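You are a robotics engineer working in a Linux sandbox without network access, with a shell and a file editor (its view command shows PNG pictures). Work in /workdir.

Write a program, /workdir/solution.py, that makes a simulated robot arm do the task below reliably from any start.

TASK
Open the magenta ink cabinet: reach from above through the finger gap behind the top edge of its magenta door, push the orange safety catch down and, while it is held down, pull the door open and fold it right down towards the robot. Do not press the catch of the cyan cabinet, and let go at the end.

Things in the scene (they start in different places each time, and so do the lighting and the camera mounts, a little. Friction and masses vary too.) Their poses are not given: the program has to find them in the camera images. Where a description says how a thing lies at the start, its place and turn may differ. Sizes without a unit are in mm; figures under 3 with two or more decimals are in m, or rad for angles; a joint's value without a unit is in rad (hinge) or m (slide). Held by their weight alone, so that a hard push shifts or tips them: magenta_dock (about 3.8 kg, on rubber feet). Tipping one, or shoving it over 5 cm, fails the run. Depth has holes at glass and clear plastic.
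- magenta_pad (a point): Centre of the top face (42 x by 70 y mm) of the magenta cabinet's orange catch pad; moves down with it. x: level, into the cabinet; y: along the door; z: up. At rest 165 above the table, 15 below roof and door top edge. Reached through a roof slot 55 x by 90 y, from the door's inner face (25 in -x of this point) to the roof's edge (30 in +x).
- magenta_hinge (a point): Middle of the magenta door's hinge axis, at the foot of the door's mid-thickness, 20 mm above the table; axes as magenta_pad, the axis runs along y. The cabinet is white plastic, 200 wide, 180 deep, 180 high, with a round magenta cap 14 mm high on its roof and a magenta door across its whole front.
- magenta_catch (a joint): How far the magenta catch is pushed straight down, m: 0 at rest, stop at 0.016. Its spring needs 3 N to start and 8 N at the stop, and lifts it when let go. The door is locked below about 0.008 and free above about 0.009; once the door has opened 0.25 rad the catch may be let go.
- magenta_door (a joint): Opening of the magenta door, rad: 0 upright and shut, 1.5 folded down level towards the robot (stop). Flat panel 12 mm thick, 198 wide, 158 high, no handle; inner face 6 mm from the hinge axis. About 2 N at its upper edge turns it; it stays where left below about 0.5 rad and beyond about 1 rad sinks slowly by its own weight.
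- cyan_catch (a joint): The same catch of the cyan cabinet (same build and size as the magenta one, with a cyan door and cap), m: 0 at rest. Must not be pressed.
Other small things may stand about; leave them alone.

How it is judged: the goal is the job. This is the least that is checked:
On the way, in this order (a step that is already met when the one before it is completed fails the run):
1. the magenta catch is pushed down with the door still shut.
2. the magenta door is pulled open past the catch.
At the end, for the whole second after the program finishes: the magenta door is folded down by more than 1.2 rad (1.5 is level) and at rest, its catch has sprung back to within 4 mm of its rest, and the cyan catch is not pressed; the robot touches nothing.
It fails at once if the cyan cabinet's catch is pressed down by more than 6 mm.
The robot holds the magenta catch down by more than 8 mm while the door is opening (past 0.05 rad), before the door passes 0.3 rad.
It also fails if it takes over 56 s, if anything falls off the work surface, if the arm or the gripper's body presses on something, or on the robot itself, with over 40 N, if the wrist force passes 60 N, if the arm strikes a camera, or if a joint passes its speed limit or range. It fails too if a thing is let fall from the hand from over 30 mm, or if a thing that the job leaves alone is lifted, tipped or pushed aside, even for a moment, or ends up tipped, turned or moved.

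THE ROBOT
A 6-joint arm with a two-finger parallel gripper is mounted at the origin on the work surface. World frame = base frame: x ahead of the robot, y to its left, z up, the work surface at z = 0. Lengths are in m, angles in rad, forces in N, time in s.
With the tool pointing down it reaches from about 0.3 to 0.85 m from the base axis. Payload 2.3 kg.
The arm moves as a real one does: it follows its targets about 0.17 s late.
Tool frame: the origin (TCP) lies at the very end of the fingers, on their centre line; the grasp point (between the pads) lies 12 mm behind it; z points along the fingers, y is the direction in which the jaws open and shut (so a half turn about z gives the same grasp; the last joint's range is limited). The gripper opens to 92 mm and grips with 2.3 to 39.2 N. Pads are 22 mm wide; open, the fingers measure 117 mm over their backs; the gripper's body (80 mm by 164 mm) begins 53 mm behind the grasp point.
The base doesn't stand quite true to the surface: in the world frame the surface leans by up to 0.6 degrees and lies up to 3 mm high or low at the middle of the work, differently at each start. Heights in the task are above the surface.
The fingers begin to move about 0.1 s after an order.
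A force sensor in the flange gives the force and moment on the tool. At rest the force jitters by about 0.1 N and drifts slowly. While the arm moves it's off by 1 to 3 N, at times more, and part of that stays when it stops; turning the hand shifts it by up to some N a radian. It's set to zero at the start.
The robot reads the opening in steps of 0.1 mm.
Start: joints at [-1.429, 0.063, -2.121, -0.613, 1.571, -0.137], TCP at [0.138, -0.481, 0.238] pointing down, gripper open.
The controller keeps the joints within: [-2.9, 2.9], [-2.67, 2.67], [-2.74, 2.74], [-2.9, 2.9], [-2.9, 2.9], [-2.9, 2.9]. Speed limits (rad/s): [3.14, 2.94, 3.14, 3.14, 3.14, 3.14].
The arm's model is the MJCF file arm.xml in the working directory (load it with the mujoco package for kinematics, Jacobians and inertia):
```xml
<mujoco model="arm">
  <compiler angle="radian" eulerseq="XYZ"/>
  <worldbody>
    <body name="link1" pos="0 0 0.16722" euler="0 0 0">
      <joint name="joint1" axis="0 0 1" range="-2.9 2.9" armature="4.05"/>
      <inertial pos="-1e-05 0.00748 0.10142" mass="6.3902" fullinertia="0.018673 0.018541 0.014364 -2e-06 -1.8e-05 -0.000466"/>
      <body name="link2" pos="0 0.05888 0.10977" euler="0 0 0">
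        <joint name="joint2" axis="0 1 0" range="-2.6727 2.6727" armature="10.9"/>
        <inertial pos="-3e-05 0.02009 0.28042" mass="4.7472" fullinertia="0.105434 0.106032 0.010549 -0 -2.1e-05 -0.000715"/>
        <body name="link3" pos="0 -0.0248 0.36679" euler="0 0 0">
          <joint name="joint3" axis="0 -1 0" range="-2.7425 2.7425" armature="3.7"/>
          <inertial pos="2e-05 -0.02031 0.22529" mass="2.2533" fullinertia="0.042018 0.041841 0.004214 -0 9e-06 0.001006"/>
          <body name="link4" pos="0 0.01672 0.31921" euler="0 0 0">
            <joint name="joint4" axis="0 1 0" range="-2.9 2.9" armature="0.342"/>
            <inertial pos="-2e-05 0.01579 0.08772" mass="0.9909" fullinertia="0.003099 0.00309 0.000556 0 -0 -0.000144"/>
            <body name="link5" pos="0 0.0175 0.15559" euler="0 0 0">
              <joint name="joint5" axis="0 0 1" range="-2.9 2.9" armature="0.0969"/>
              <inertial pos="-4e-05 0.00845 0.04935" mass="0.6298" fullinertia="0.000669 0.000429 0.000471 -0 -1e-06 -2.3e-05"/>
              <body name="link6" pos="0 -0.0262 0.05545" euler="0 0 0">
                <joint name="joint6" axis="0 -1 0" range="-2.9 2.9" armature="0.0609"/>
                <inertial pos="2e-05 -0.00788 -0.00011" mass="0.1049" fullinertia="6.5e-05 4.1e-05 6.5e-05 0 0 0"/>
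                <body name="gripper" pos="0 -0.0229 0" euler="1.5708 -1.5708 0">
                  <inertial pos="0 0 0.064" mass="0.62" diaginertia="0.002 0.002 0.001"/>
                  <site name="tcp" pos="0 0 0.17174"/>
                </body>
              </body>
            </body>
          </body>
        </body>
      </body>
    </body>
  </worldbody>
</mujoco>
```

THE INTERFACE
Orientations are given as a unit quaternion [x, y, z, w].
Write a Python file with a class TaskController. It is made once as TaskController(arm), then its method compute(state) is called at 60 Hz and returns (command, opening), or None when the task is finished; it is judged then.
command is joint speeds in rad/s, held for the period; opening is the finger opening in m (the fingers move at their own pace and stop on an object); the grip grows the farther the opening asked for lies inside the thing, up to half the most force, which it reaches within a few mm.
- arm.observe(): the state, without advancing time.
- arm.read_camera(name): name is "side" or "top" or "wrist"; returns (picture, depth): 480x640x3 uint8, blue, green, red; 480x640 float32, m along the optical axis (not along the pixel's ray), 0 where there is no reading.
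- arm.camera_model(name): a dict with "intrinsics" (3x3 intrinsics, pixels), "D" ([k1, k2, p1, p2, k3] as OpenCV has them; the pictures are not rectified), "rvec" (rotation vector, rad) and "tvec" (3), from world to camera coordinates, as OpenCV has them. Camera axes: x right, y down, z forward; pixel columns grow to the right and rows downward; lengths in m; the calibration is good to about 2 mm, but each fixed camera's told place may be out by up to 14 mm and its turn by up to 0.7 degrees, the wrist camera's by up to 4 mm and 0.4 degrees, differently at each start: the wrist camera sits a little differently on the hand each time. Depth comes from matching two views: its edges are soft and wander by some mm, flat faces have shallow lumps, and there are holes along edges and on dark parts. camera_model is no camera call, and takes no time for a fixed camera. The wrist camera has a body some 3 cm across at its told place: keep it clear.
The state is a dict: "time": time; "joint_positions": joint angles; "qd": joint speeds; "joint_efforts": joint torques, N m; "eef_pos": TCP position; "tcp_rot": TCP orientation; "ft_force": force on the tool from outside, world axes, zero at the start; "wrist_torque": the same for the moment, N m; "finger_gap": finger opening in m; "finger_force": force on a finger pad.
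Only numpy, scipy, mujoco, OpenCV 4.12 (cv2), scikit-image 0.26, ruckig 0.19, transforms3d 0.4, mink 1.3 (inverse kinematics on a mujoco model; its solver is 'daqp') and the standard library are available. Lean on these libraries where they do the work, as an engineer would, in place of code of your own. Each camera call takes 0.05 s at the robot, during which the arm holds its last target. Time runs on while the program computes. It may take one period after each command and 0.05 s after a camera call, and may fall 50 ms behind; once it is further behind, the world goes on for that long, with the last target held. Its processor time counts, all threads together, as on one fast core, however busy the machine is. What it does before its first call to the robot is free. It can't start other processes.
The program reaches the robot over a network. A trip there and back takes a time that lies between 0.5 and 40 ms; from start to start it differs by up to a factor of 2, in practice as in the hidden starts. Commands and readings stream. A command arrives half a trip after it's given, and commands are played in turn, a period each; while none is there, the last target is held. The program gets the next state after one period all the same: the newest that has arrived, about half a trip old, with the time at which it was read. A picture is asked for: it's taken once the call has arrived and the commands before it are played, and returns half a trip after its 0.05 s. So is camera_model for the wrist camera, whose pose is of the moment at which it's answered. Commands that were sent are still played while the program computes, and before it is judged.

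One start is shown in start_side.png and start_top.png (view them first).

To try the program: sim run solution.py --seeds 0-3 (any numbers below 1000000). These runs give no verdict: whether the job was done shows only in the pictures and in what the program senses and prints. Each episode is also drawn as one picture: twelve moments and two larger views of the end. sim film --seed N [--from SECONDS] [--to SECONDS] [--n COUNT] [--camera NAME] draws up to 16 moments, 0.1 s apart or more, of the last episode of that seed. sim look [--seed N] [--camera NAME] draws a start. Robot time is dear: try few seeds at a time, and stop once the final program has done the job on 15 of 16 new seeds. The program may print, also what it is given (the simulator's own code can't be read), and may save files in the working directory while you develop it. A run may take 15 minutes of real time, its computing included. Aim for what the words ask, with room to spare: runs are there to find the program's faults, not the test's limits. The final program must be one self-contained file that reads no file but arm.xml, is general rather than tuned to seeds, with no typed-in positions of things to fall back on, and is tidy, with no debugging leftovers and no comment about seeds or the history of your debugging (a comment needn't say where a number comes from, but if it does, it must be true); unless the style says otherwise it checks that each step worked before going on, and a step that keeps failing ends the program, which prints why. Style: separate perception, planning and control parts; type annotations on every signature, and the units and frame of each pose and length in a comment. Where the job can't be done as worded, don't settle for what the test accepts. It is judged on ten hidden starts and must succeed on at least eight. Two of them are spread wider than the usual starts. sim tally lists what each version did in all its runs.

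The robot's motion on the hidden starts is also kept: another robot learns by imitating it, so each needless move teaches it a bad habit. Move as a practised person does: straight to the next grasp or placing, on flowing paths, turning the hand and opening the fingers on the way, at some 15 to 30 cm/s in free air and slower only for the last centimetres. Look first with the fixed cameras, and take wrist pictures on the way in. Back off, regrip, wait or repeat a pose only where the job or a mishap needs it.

View /workdir/start_side.png

View /workdir/start_top.png

```bash
cd /workdir; ls -la; cat arm.xml; sim --help; sim run --help; sim film --help; sim look --help; nproc
```

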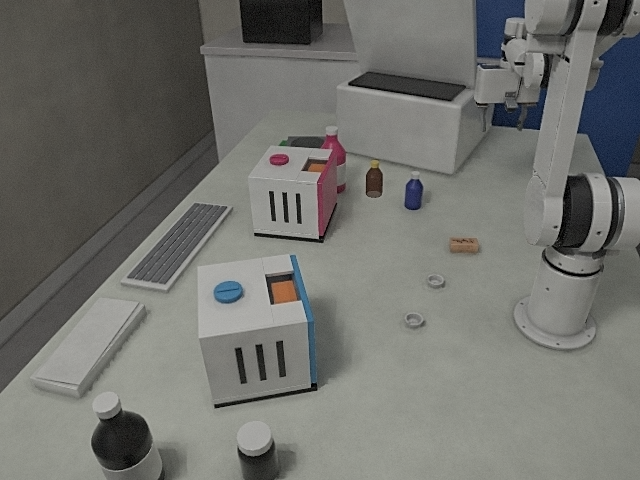

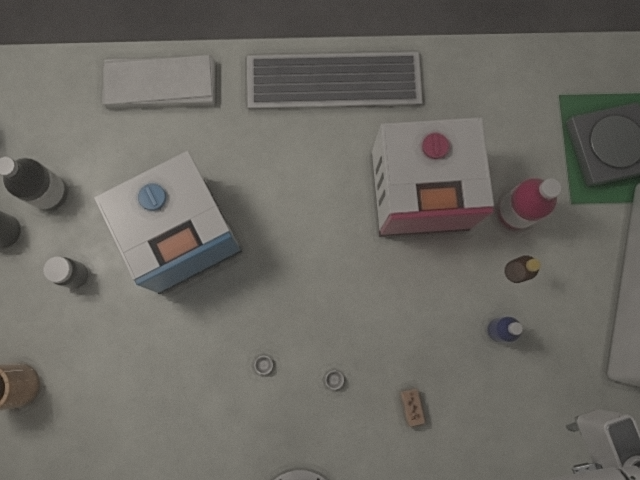

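```text
total 796
drwxr-xr-x  3 agent agent   4096 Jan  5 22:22 .
drwxr-xr-x 23 root  root    4096 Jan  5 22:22 ..
-rw-r--r--  1 agent agent   2093 Jan  1  1970 arm.xml
drwxr-xr-x  2 agent agent   4096 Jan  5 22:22 pics
-rw-r--r--  1 agent agent 429771 Jan  1  1970 start_side.png
-rw-r--r--  1 agent agent 367441 Jan  1  1970 start_top.png
<mujoco model="arm">
  <compiler angle="radian" eulerseq="XYZ"/>
  <worldbody>
    <body name="link1" pos="0 0 0.16722" euler="0 0 0">
      <joint name="joint1" axis="0 0 1" range="-2.9 2.9" armature="4.05"/>
      <inertial pos="-1e-05 0.00748 0.10142" mass="6.3902" fullinertia="0.018673 0.018541 0.014364 -2e-06 -1.8e-05 -0.000466"/>
      <body name="link2" pos="0 0.05888 0.10977" euler="0 0 0">
        <joint name="joint2" axis="0 1 0" range="-2.6727 2.6727" armature="10.9"/>
        <inertial pos="-3e-05 0.02009 0.28042" mass="4.7472" fullinertia="0.105434 0.106032 0.010549 -0 -2.1e-05 -0.000715"/>
        <body name="link3" pos="0 -0.0248 0.36679" euler="0 0 0">
          <joint name="joint3" axis="0 -1 0" range="-2.7425 2.7425" armature="3.7"/>
          <inertial pos="2e-05 -0.02031 0.22529" mass="2.2533" fullinertia="0.042018 0.041841 0.004214 -0 9e-06 0.001006"/>
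          <body name="link4" pos="0 0.01672 0.31921" euler="0 0 0">
            <joint name="joint4" axis="0 1 0" range="-2.9 2.9" armature="0.342"/>
            <inertial pos="-2e-05 0.01579 0.08772" mass="0.9909" fullinertia="0.003099 0.00309 0.000556 0 -0 -0.000144"/>
            <body name="link5" pos="0 0.0175 0.15559" euler="0 0 0">
              <joint name="joint5" axis="0 0 1" range="-2.9 2.9" armature="0.0969"/>
              <inertial pos="-4e-05 0.00845 0.04935" mass="0.6298" fullinertia="0.000669 0.000429 0.000471 -0 -1e-06 -2.3e-05"/>
              <body name="link6" pos="0 -0.0262 0.05545" euler="0 0 0">
                <joint name="joint6" axis="0 -1 0" range="-2.9 2.9" armature="0.0609"/>
                <inertial pos="2e-05 -0.00788 -0.00011" mass="0.1049" fullinertia="6.5e-05 4.1e-05 6.5e-05 0 0 0"/>
                <body name="gripper" pos="0 -0.0229 0" euler="1.5708 -1.5708 0">
                  <inertial pos="0 0 0.064" mass="0.62" diaginertia="0.002 0.002 0.001"/>
                  <site name="tcp" pos="0 0 0.17174"/>
                </body>
              </body>
            </body>
          </body>
        </body>
      </body>
    </body>
  </worldbody>
</mujoco>usage: sim [-h] {run,look,film,tally} ...

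positional arguments:
  {run,look,film,tally}

options:
  -h, --help            show this help message and exit
usage: sim run [-h] [--seeds SEEDS] [--film] program

positional arguments:
  program

options:
  -h, --help     show this help message and exit
  --seeds SEEDS
  --film
usage: sim film [-h] [--seed SEED] [--from START] [--to STOP] [--n N]
                [--camera CAMERA]

options:
  -h, --help       show this help message and exit
  --seed SEED
  --from START
  --to STOP
  --n N
  --camera CAMERA
usage: sim look [-h] [--seed SEED] [--camera CAMERA]

options:
  -h, --help       show this help message and exit
  --seed SEED
  --camera CAMERA
4
```

```bash
cd /workdir; for s in 1 2 3 4 5 6; do sim look --seed $s --camera top; done; sim look --seed 1 --camera wrist; sim look --seed 1; ls pics; sim tally
```

```text
picture: /workdir/pics/look_1.png
picture: /workdir/pics/look_2.png
picture: /workdir/pics/look_3.png
picture: /workdir/pics/look_4.png
picture: /workdir/pics/look_5.png
picture: /workdir/pics/look_6.png
picture: /workdir/pics/look_7.png
picture: /workdir/pics/look_8.png
look_1.png
look_2.png
look_3.png
look_4.png
look_5.png
look_6.png
look_7.png
look_8.png
no runs yet
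```

```bash
cd /workdir; python -c "
import cv2,numpy as np
im=[cv2.imread(f'pics/look_{i}.png') for i in range(1,9)]
print([i.shape for i in im])
im=[cv2.resize(i,(640,480)) for i in im]
cv2.imwrite('/tmp/m.png',np.vstack([np.hstack(im[:3]),np.hstack(im[3:6]),np.hstack(im[6:]+[im[0]*0])]))"
```

View /tmp/m.png

```text
[(480, 640, 3), (480, 640, 3), (480, 640, 3), (480, 640, 3), (480, 640, 3), (480, 640, 3), (480, 640, 3), (480, 640, 3)]
```

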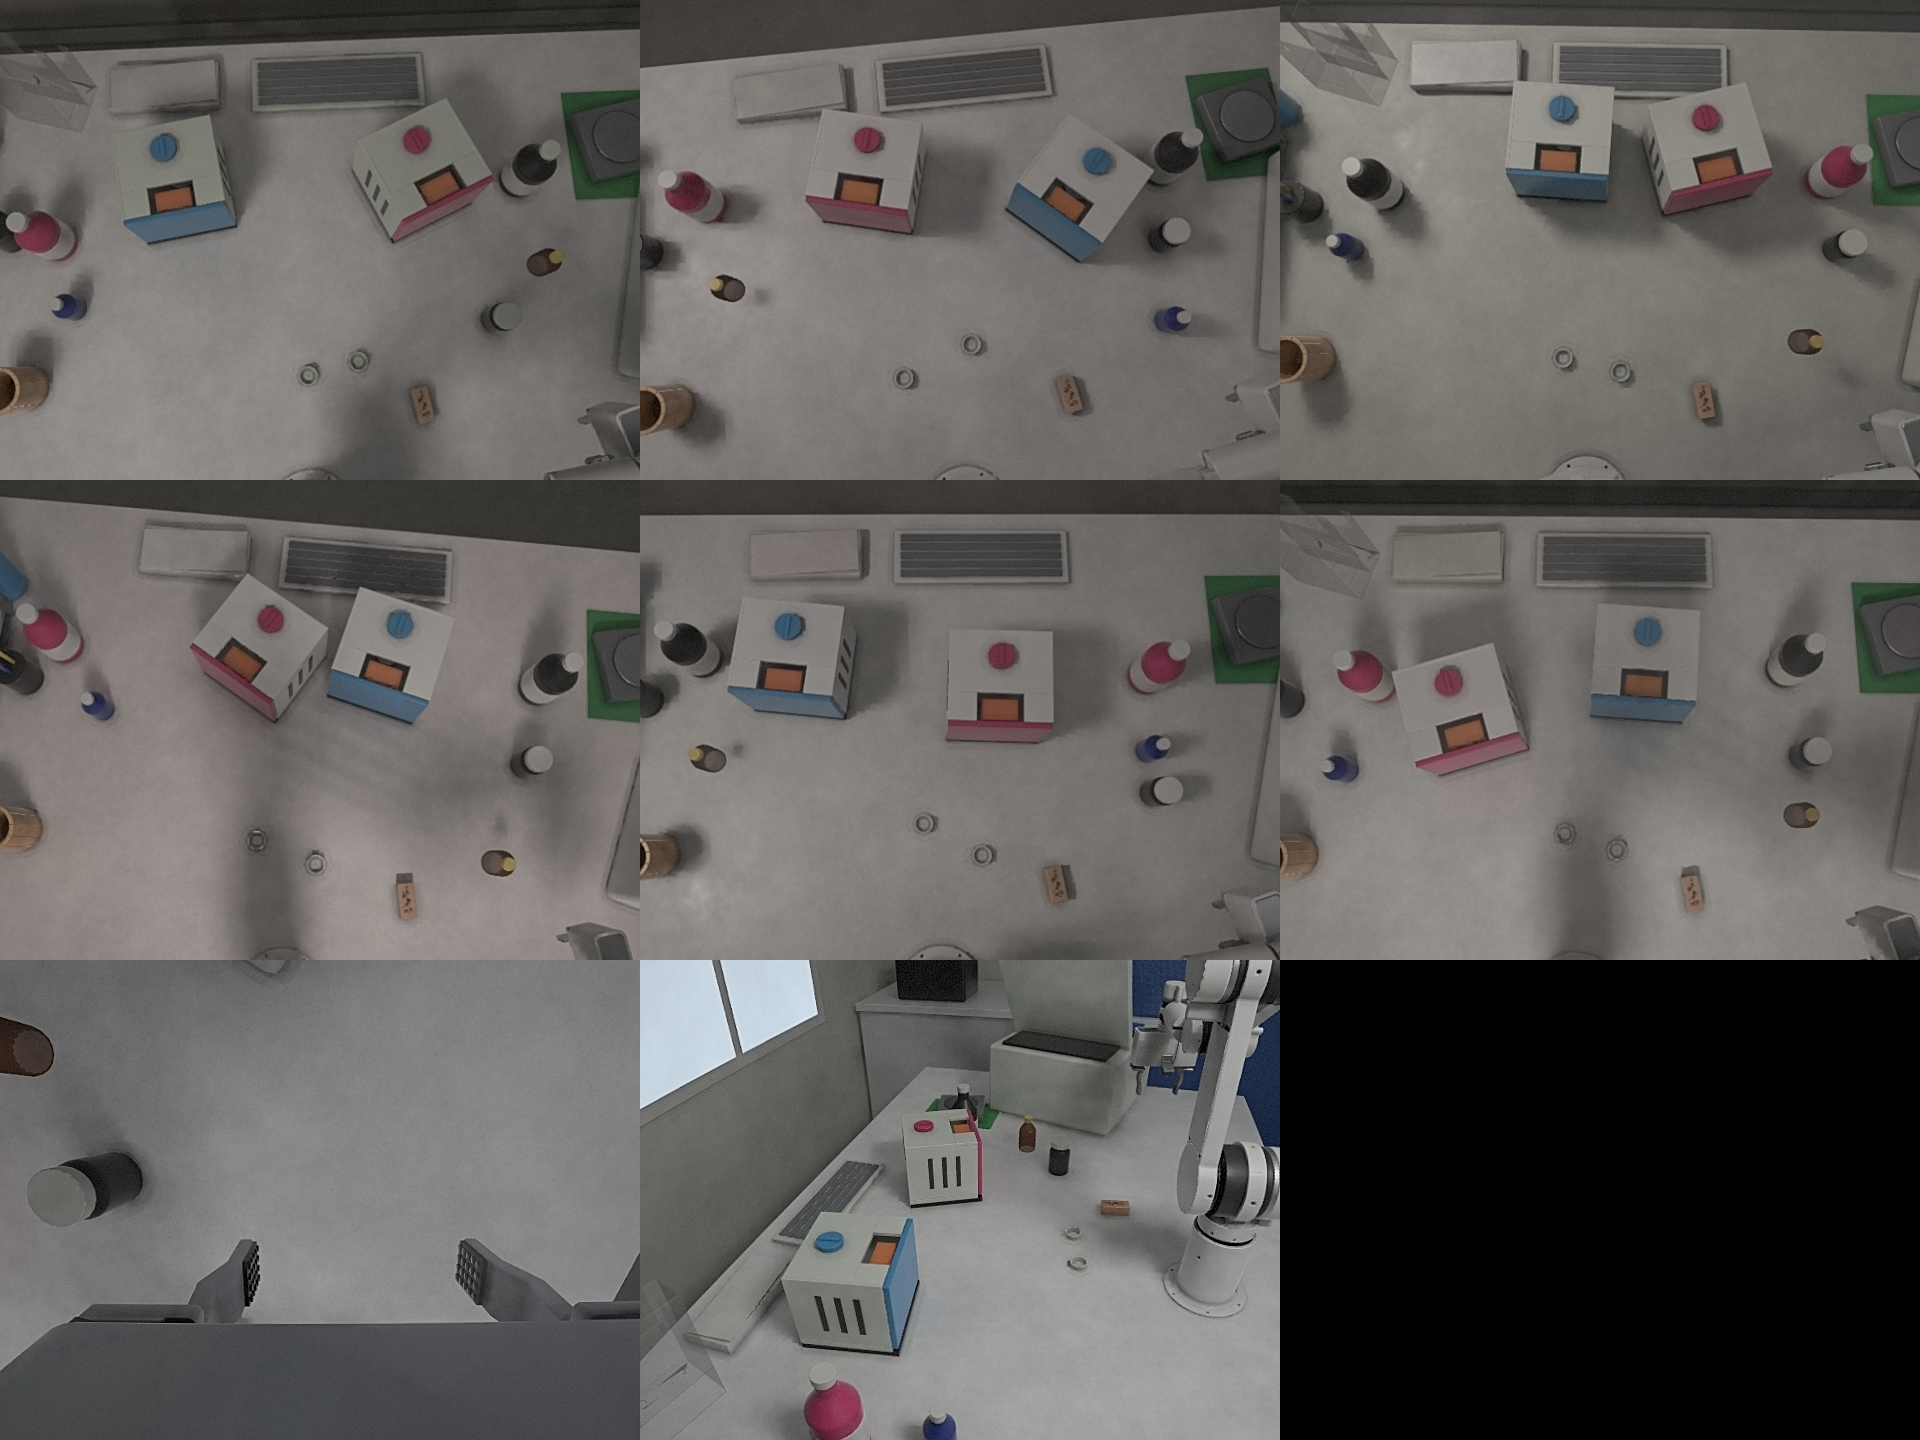

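```bash
cd /workdir; mkdir -p dev data; cat > dev/probe.py <<'E'
import numpy as np, pickle, time, os
class TaskController:
    def __init__(s, arm): s.arm=arm
    def compute(s, st):
        d={'state':st}
        for n in ('top','side','wrist'):
            d[n]=(*s.arm.read_camera(n), s.arm.camera_model(n))
        k=int(abs(d['top'][2]['tvec'][0])*1e7)%100000
        pickle.dump(d,open(f'/workdir/data/p_{k}.pkl','wb'))
        print('key',k)
        print(st); print({n:d[n][2] for n in ('top','side','wrist')})
        return None
E
sim run dev/probe.py --seeds 0-5; ls data
```

```text
seed 0: ran (1.45 s)
  peaks (forces smoothed over 0.04 s; joint_speed as a share of its limit): {'wrist_N': 0.02, 'joint_speed': 0.0}
  printed:
    key 77401
    {'time': 0.0, 'joint_positions': array([-1.42900112,  0.06341822, -2.12153753, -0.61256281,  1.57080136,
           -0.13700679]), 'qd': array([ 0.00081688, -0.00048575, -0.0018485 , -0.00045323, -0.00146715,
           -0.00029655]), 'joint_efforts': array([-3.16877483e-02, -1.81370212e+01,  1.37661744e+01, -3.71107271e+00,
           -4.95471804e-03,  4.90224710e-03]), 'eef_pos': array([ 0.1375424 , -0.48019137,  0.23791429]), 'tcp_rot': array([ 7.98499621e-01, -6.01994783e-01, -5.64059239e-04, -5.64913014e-04]), 'ft_force': array([0., 0., 0.]), 'wrist_torque': array([-5.69590609e-05, -8.01432184e-04,  4.84794663e-04]), 'finger_force': 0.0, 'finger_gap': 0.09179999999999999}
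    {'top': {'intrinsics': array([[583.54487668,   0.        , 309.26165387],
           [  0.        , 583.54487668, 239.82008895],
           [  0.        ,   0.        ,   1.        ]]), 'D': array([-0.01368795,  0.        ,  0.        ,  0.        ,  0.        ]), 'rvec': array([ 2.07923262, -2.14835264,  0.20639904]), 'tvec': array([-0.00774013,  0.55453144,  1.15611737])}, 'side': {'intrinsics': array([[514.76824101,   0.        , 325.41718495],
           [  0.        , 514.76824101, 244.41846046],
           [  0.        ,   0.        ,   1.        ]]), 'D': array([-0.07858562,  0.        ,  0.        ,  0.        ,  0.        ]), 'rvec': array([ 0.42745808, -2.64504166,  1.38339453]), 'tvec': array([0.50214799, 0.20319417, 1.06237743])}, 'wrist': {'intrinsics': array([[348.52981295,   0.        , 317.63991432],
           [  0.        , 348.52981295, 238.92948997],
           [  0.        ,   0.        ,   1.        ]]), 'D': array([-0.03335716,  0.        ,  0.        ,  0.        ,  0.        ]), 'rvec': array([-0.42848383,  3.05413517,  0.38220079]), 'tvec': array([0.02120347, 0.45299876, 0.5179019 ])}}
seed 1: ran (1.46 s)
  peaks (forces smoothed over 0.04 s; joint_speed as a share of its limit): {'wrist_N': 0.02, 'joint_speed': 0.0}
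  printed:
    key 6831
    {'time': 0.0, 'joint_positions': array([-1.42900427,  0.06342032, -2.12079371, -0.61256453,  1.5707996 ,
           -0.13699817]), 'qd': array([-0.00043537,  0.00041422, -0.00154697,  0.00020786,  0.00213893,
            0.00158162]), 'joint_efforts': array([ 1.41314873e-01, -1.82578552e+01,  1.58199853e+01, -3.70717642e+00,
            1.48034944e-02,  1.18155739e-02]), 'eef_pos': array([ 0.13758311, -0.48049034,  0.23826448]), 'tcp_rot': array([ 7.98496258e-01, -6.01999621e-01, -3.01208759e-04, -3.02079197e-04]), 'ft_force': array([0., 0., 0.]), 'wrist_torque': array([0.00928905, 0.00619235, 0.00350022]), 'finger_force': 0.0, 'finger_gap': 0.09179999999999999}
    {'top': {'intrinsics': array([[583.54487668,   0.        , 309.26165387],
           [  0.        , 583.54487668, 239.82008895],
           [  0.        ,   0.        ,   1.        ]]), 'D': array([-0.01368795,  0.        ,  0.        ,  0.        ,  0.        ]), 'rvec': array([ 2.0677326 , -2.15690927,  0.20236   ]), 'tvec': array([0.02068314, 0.53839361, 1.17410751])}, 'side': {'intrinsics': array([[514.76824101,   0.        , 325.41718495],
           [  0.        , 514.76824101, 244.41846046],
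           [  0.        ,   0.        ,   1.        ]]), 'D': array([-0.07858562,  0.        ,  0.        ,  0.        ,  0.        ]), 'rvec': array([ 0.36766114, -2.64629175,  1.37919839]), 'tvec': array([0.50917842, 0.18381542, 1.08663032])}, 'wrist': {'intrinsics': array([[348.52981295,   0.        , 317.63991432],
           [  0.        , 348.52981295, 238.92948997],
           [  0.        ,   0.        ,   1.        ]]), 'D': array([-0.03335716,  0.        ,  0.        ,  0.        ,  0.        ]), 'rvec': array([-0.42847445,  3.05428047,  0.38104801]), 'tvec': array([0.0211333 , 0.45346425, 0.51800188])}}
seed 2: ran (1.46 s)
  peaks (forces smoothed over 0.04 s; joint_speed as a share of its limit): {'wrist_N': 0.02, 'joint_speed': 0.0}
  printed:
    key 85236
    {'time': 0.0, 'joint_positions': array([-1.42899171,  0.06391606, -2.12079871, -0.61256181,  1.57079929,
           -0.13699539]), 'qd': array([-0.00074218, -0.00074538,  0.00102582, -0.00051162,  0.00106847,
           -0.00148442]), 'joint_efforts': array([-6.87491848e-02, -1.54698264e+01,  1.58765021e+01, -3.71241449e+00,
           -5.23465173e-03, -9.22758024e-03]), 'eef_pos': array([ 0.13758599, -0.48046696,  0.2380161 ]), 'tcp_rot': array([ 7.98499094e-01, -6.01995629e-01, -4.79750147e-04, -4.79537734e-04]), 'ft_force': array([0., 0., 0.]), 'wrist_torque': array([-0.0001426 ,  0.0013495 ,  0.00101765]), 'finger_force': 0.0, 'finger_gap': 0.09179999999999999}
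    {'top': {'intrinsics': array([[583.54487668,   0.        , 309.26165387],
           [  0.        , 583.54487668, 239.82008895],
           [  0.        ,   0.        ,   1.        ]]), 'D': array([-0.01368795,  0.        ,  0.        ,  0.        ,  0.        ]), 'rvec': array([ 1.99036652, -2.22969204,  0.22686827]), 'tvec': array([0.03852368, 0.55662178, 1.18062334])}, 'side': {'intrinsics': array([[514.76824101,   0.        , 325.41718495],
           [  0.        , 514.76824101, 244.41846046],
           [  0.        ,   0.        ,   1.        ]]), 'D': array([-0.07858562,  0.        ,  0.        ,  0.        ,  0.        ]), 'rvec': array([ 0.40811295, -2.63921928,  1.35811747]), 'tvec': array([0.52355147, 0.20151492, 1.09606107])}, 'wrist': {'intrinsics': array([[348.52981295,   0.        , 317.63991432],
           [  0.        , 348.52981295, 238.92948997],
           [  0.        ,   0.        ,   1.        ]]), 'D': array([-0.03335716,  0.        ,  0.        ,  0.        ,  0.        ]), 'rvec': array([-0.42848614,  3.05418305,  0.38182294]), 'tvec': array([0.02115655, 0.45333247, 0.51796417])}}
seed 3: ran (1.46 s)
  peaks (forces smoothed over 0.04 s; joint_speed as a share of its limit): {'wrist_N': 0.02, 'joint_speed': 0.0}
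  printed:
    key 59163
    {'time': 0.0, 'joint_positions': array([-1.42899197,  0.0634212 , -2.12154168, -0.61256292,  1.5708095 ,
           -0.13699983]), 'qd': array([-0.00084199,  0.0009492 ,  0.00017806,  0.00035596, -0.00063582,
           -0.00097623]), 'joint_efforts': array([-1.68279996e-01, -1.82748740e+01,  1.37310981e+01, -3.69447637e+00,
           -4.27278802e-03, -2.02783792e-03]), 'eef_pos': array([ 0.13754832, -0.4801881 ,  0.23791087]), 'tcp_rot': array([ 7.98500274e-01, -6.01993911e-01, -5.63683512e-04, -5.70274885e-04]), 'ft_force': array([0., 0., 0.]), 'wrist_torque': array([-0.00731276,  0.00114538,  0.0055747 ]), 'finger_force': 0.0, 'finger_gap': 0.09179999999999999}
    {'top': {'intrinsics': array([[583.54487668,   0.        , 309.26165387],
           [  0.        , 583.54487668, 239.82008895],
           [  0.        ,   0.        ,   1.        ]]), 'D': array([-0.01368795,  0.        ,  0.        ,  0.        ,  0.        ]), 'rvec': array([ 2.14653915, -2.09770981,  0.18836965]), 'tvec': array([-0.01591633,  0.5292022 ,  1.18742578])}, 'side': {'intrinsics': array([[514.76824101,   0.        , 325.41718495],
           [  0.        , 514.76824101, 244.41846046],
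           [  0.        ,   0.        ,   1.        ]]), 'D': array([-0.07858562,  0.        ,  0.        ,  0.        ,  0.        ]), 'rvec': array([ 0.38967036, -2.60386061,  1.43228895]), 'tvec': array([0.49119497, 0.21219713, 1.08300107])}, 'wrist': {'intrinsics': array([[348.52981295,   0.        , 317.63991432],
           [  0.        , 348.52981295, 238.92948997],
           [  0.        ,   0.        ,   1.        ]]), 'D': array([-0.03335716,  0.        ,  0.        ,  0.        ,  0.        ]), 'rvec': array([-0.42849177,  3.05413636,  0.38220019]), 'tvec': array([0.02120475, 0.45299975, 0.51790197])}}
seed 4: ran (1.46 s)
  peaks (forces smoothed over 0.04 s; joint_speed as a share of its limit): {'wrist_N': 0.01, 'joint_speed': 0.0}
  printed:
    key 63229
    {'time': 0.0, 'joint_positions': array([-1.42900255,  0.06392086, -2.12153702, -0.61256303,  1.57080058,
           -0.13700015]), 'qd': array([-0.00018646,  0.00041171, -0.00060135, -0.00061301, -0.0009353 ,
            0.00013622]), 'joint_efforts': array([ 1.09871704e-01, -1.56369670e+01,  1.37078868e+01, -3.70021977e+00,
           -1.08239396e-02, -6.95680731e-03]), 'eef_pos': array([ 0.13753879, -0.48017234,  0.23766586]), 'tcp_rot': array([ 7.98497006e-01, -6.01997866e-01, -7.42216007e-04, -7.41665127e-04]), 'ft_force': array([0., 0., 0.]), 'wrist_torque': array([ 0.00129723, -0.00242624,  0.01135363]), 'finger_force': 0.0, 'finger_gap': 0.09179999999999999}
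    {'top': {'intrinsics': array([[583.54487668,   0.        , 309.26165387],
           [  0.        , 583.54487668, 239.82008895],
           [  0.        ,   0.        ,   1.        ]]), 'D': array([-0.01368795,  0.        ,  0.        ,  0.        ,  0.        ]), 'rvec': array([ 2.19883662, -2.01752102,  0.20931926]), 'tvec': array([-0.04632296,  0.54394665,  1.171363  ])}, 'side': {'intrinsics': array([[514.76824101,   0.        , 325.41718495],
           [  0.        , 514.76824101, 244.41846046],
           [  0.        ,   0.        ,   1.        ]]), 'D': array([-0.07858562,  0.        ,  0.        ,  0.        ,  0.        ]), 'rvec': array([ 0.36783698, -2.68063792,  1.37464355]), 'tvec': array([0.48488596, 0.20264384, 1.08484557])}, 'wrist': {'intrinsics': array([[348.52981295,   0.        , 317.63991432],
           [  0.        , 348.52981295, 238.92948997],
           [  0.        ,   0.        ,   1.        ]]), 'D': array([-0.03335716,  0.        ,  0.        ,  0.        ,  0.        ]), 'rvec': array([-0.42847502,  3.05403845,  0.38296193]), 'tvec': array([0.02121513, 0.4528682 , 0.51786748])}}
seed 5: ran (1.46 s)
  peaks (forces smoothed over 0.04 s; joint_speed as a share of its limit): {'wrist_N': 0.02, 'joint_speed': 0.0}
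  printed:
    key 29589
    {'time': 0.0, 'joint_positions': array([-1.4289953 ,  0.06391136, -2.12079541, -0.61256645,  1.57080357,
           -0.1370042 ]), 'qd': array([ 0.0003596 ,  0.00187325, -0.00136884, -0.00143638,  0.00063817,
           -0.00022077]), 'joint_efforts': array([-5.74369907e-02, -1.54611715e+01,  1.58639273e+01, -3.70338869e+00,
           -1.89708009e-02,  5.75354023e-03]), 'eef_pos': array([ 0.13758556, -0.48046984,  0.23802096]), 'tcp_rot': array([ 7.98500666e-01, -6.01993551e-01, -4.73757586e-04, -4.76599090e-04]), 'ft_force': array([0., 0., 0.]), 'wrist_torque': array([-0.01092663, -0.00384302, -0.00093219]), 'finger_force': 0.0, 'finger_gap': 0.09179999999999999}
    {'top': {'intrinsics': array([[583.54487668,   0.        , 309.26165387],
           [  0.        , 583.54487668, 239.82008895],
           [  0.        ,   0.        ,   1.        ]]), 'D': array([-0.01368795,  0.        ,  0.        ,  0.        ,  0.        ]), 'rvec': array([ 2.10030186, -2.14392567,  0.21987174]), 'tvec': array([-0.0129589 ,  0.53885793,  1.16050152])}, 'side': {'intrinsics': array([[514.76824101,   0.        , 325.41718495],
           [  0.        , 514.76824101, 244.41846046],
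           [  0.        ,   0.        ,   1.        ]]), 'D': array([-0.07858562,  0.        ,  0.        ,  0.        ,  0.        ]), 'rvec': array([ 0.36495669, -2.62287679,  1.3714964 ]), 'tvec': array([0.50452773, 0.19742388, 1.08111564])}, 'wrist': {'intrinsics': array([[348.52981295,   0.        , 317.63991432],
           [  0.        , 348.52981295, 238.92948997],
           [  0.        ,   0.        ,   1.        ]]), 'D': array([-0.03335716,  0.        ,  0.        ,  0.        ,  0.        ]), 'rvec': array([-0.42848571,  3.05418378,  0.3818139 ]), 'tvec': array([0.02115815, 0.45333561, 0.51796597])}}
6 run
p_29589.pkl
p_59163.pkl
p_63229.pkl
p_6831.pkl
p_77401.pkl
p_85236.pkl
```

```bash
cd /workdir; i=0; for k in 77401 6831 85236 59163 63229 29589; do mv data/p_$k.pkl data/s$i.pkl; i=$((i+1)); done
cat > dev/v.py <<'E'
import pickle,numpy as np,cv2
from scipy.spatial.transform import Rotation as R
np.set_printoptions(precision=4,suppress=True)
d=pickle.load(open('data/s0.pkl','rb'))
st=d['state'];Rt=R.from_quat(st['tcp_rot']).as_matrix();print(Rt)
for n in('top','side','wrist'):
    m=d[n][2];Rc=R.from_rotvec(m['rvec']).as_matrix();c=-Rc.T@m['tvec'];print(n,c)
print('cam in tool',Rt.T@(c-st['eef_pos']));print(Rt.T@Rc.T)
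rows=[]
for n,(a,b) in dict(top=(.9,1.3),side=(.6,1.6),wrist=(.02,.45)).items():
    im,dp,_=d[n]
    dc=cv2.applyColorMap(np.clip((dp-a)/(b-a)*255,0,255).astype('u1'),cv2.COLORMAP_TURBO);dc[dp==0]=0
    print(n,dp[dp>0].min())
    rows.append(np.vstack([im,dc]))
cv2.imwrite('/tmp/m.png',np.hstack(rows))
im=d['top'][0];cv2.imwrite('/tmp/z.png',cv2.resize(im[100:260,350:570],None,fx=5,fy=5,interpolation=cv2.INTER_CUBIC))
h=cv2.cvtColor(cv2.GaussianBlur(im,(3,3),0),cv2.COLOR_BGR2HSV)
for n,p in dict(pad=(438,198),cap=(430,145),doortop=(438,211),door=(438,222),bottle=(528,200),roof=(460,160),cork=(412,408),cyan=(190,265)).items():print(n,h[p[1],p[0]],im[p[1],p[0]])
E
python dev/v.py
```

View /tmp/m.png

View /tmp/z.png

```text
[[ 0.2752 -0.9614 -0.0002]
 [-0.9614 -0.2752  0.0016]
 [-0.0016 -0.0002 -1.    ]]
top [ 0.3135 -0.0281  1.243 ]
side [0.2618 0.8762 0.7654]
wrist [ 0.1761 -0.539   0.3904]
cam in tool [ 0.0669 -0.0209 -0.1525]
[[-0.0001 -0.9696 -0.2448]
 [ 1.     -0.     -0.0003]
 [ 0.0003 -0.2448  0.9696]]
top 0.7053971
side 0.67051154
wrist 0.05000018
pad [15 26 40] [34 35 37]
cap [102  64  87] [84 75 62]
doortop [103 103 104] [103  85  61]
door [103  64 100] [99 88 74]
bottle [172 134  97] [61 47 99]
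roof [ 17  14 132] [124 129 132]
cork [ 13  73 122] [ 83  98 119]
cyan [ 16  24 138] [123 129 135]
```

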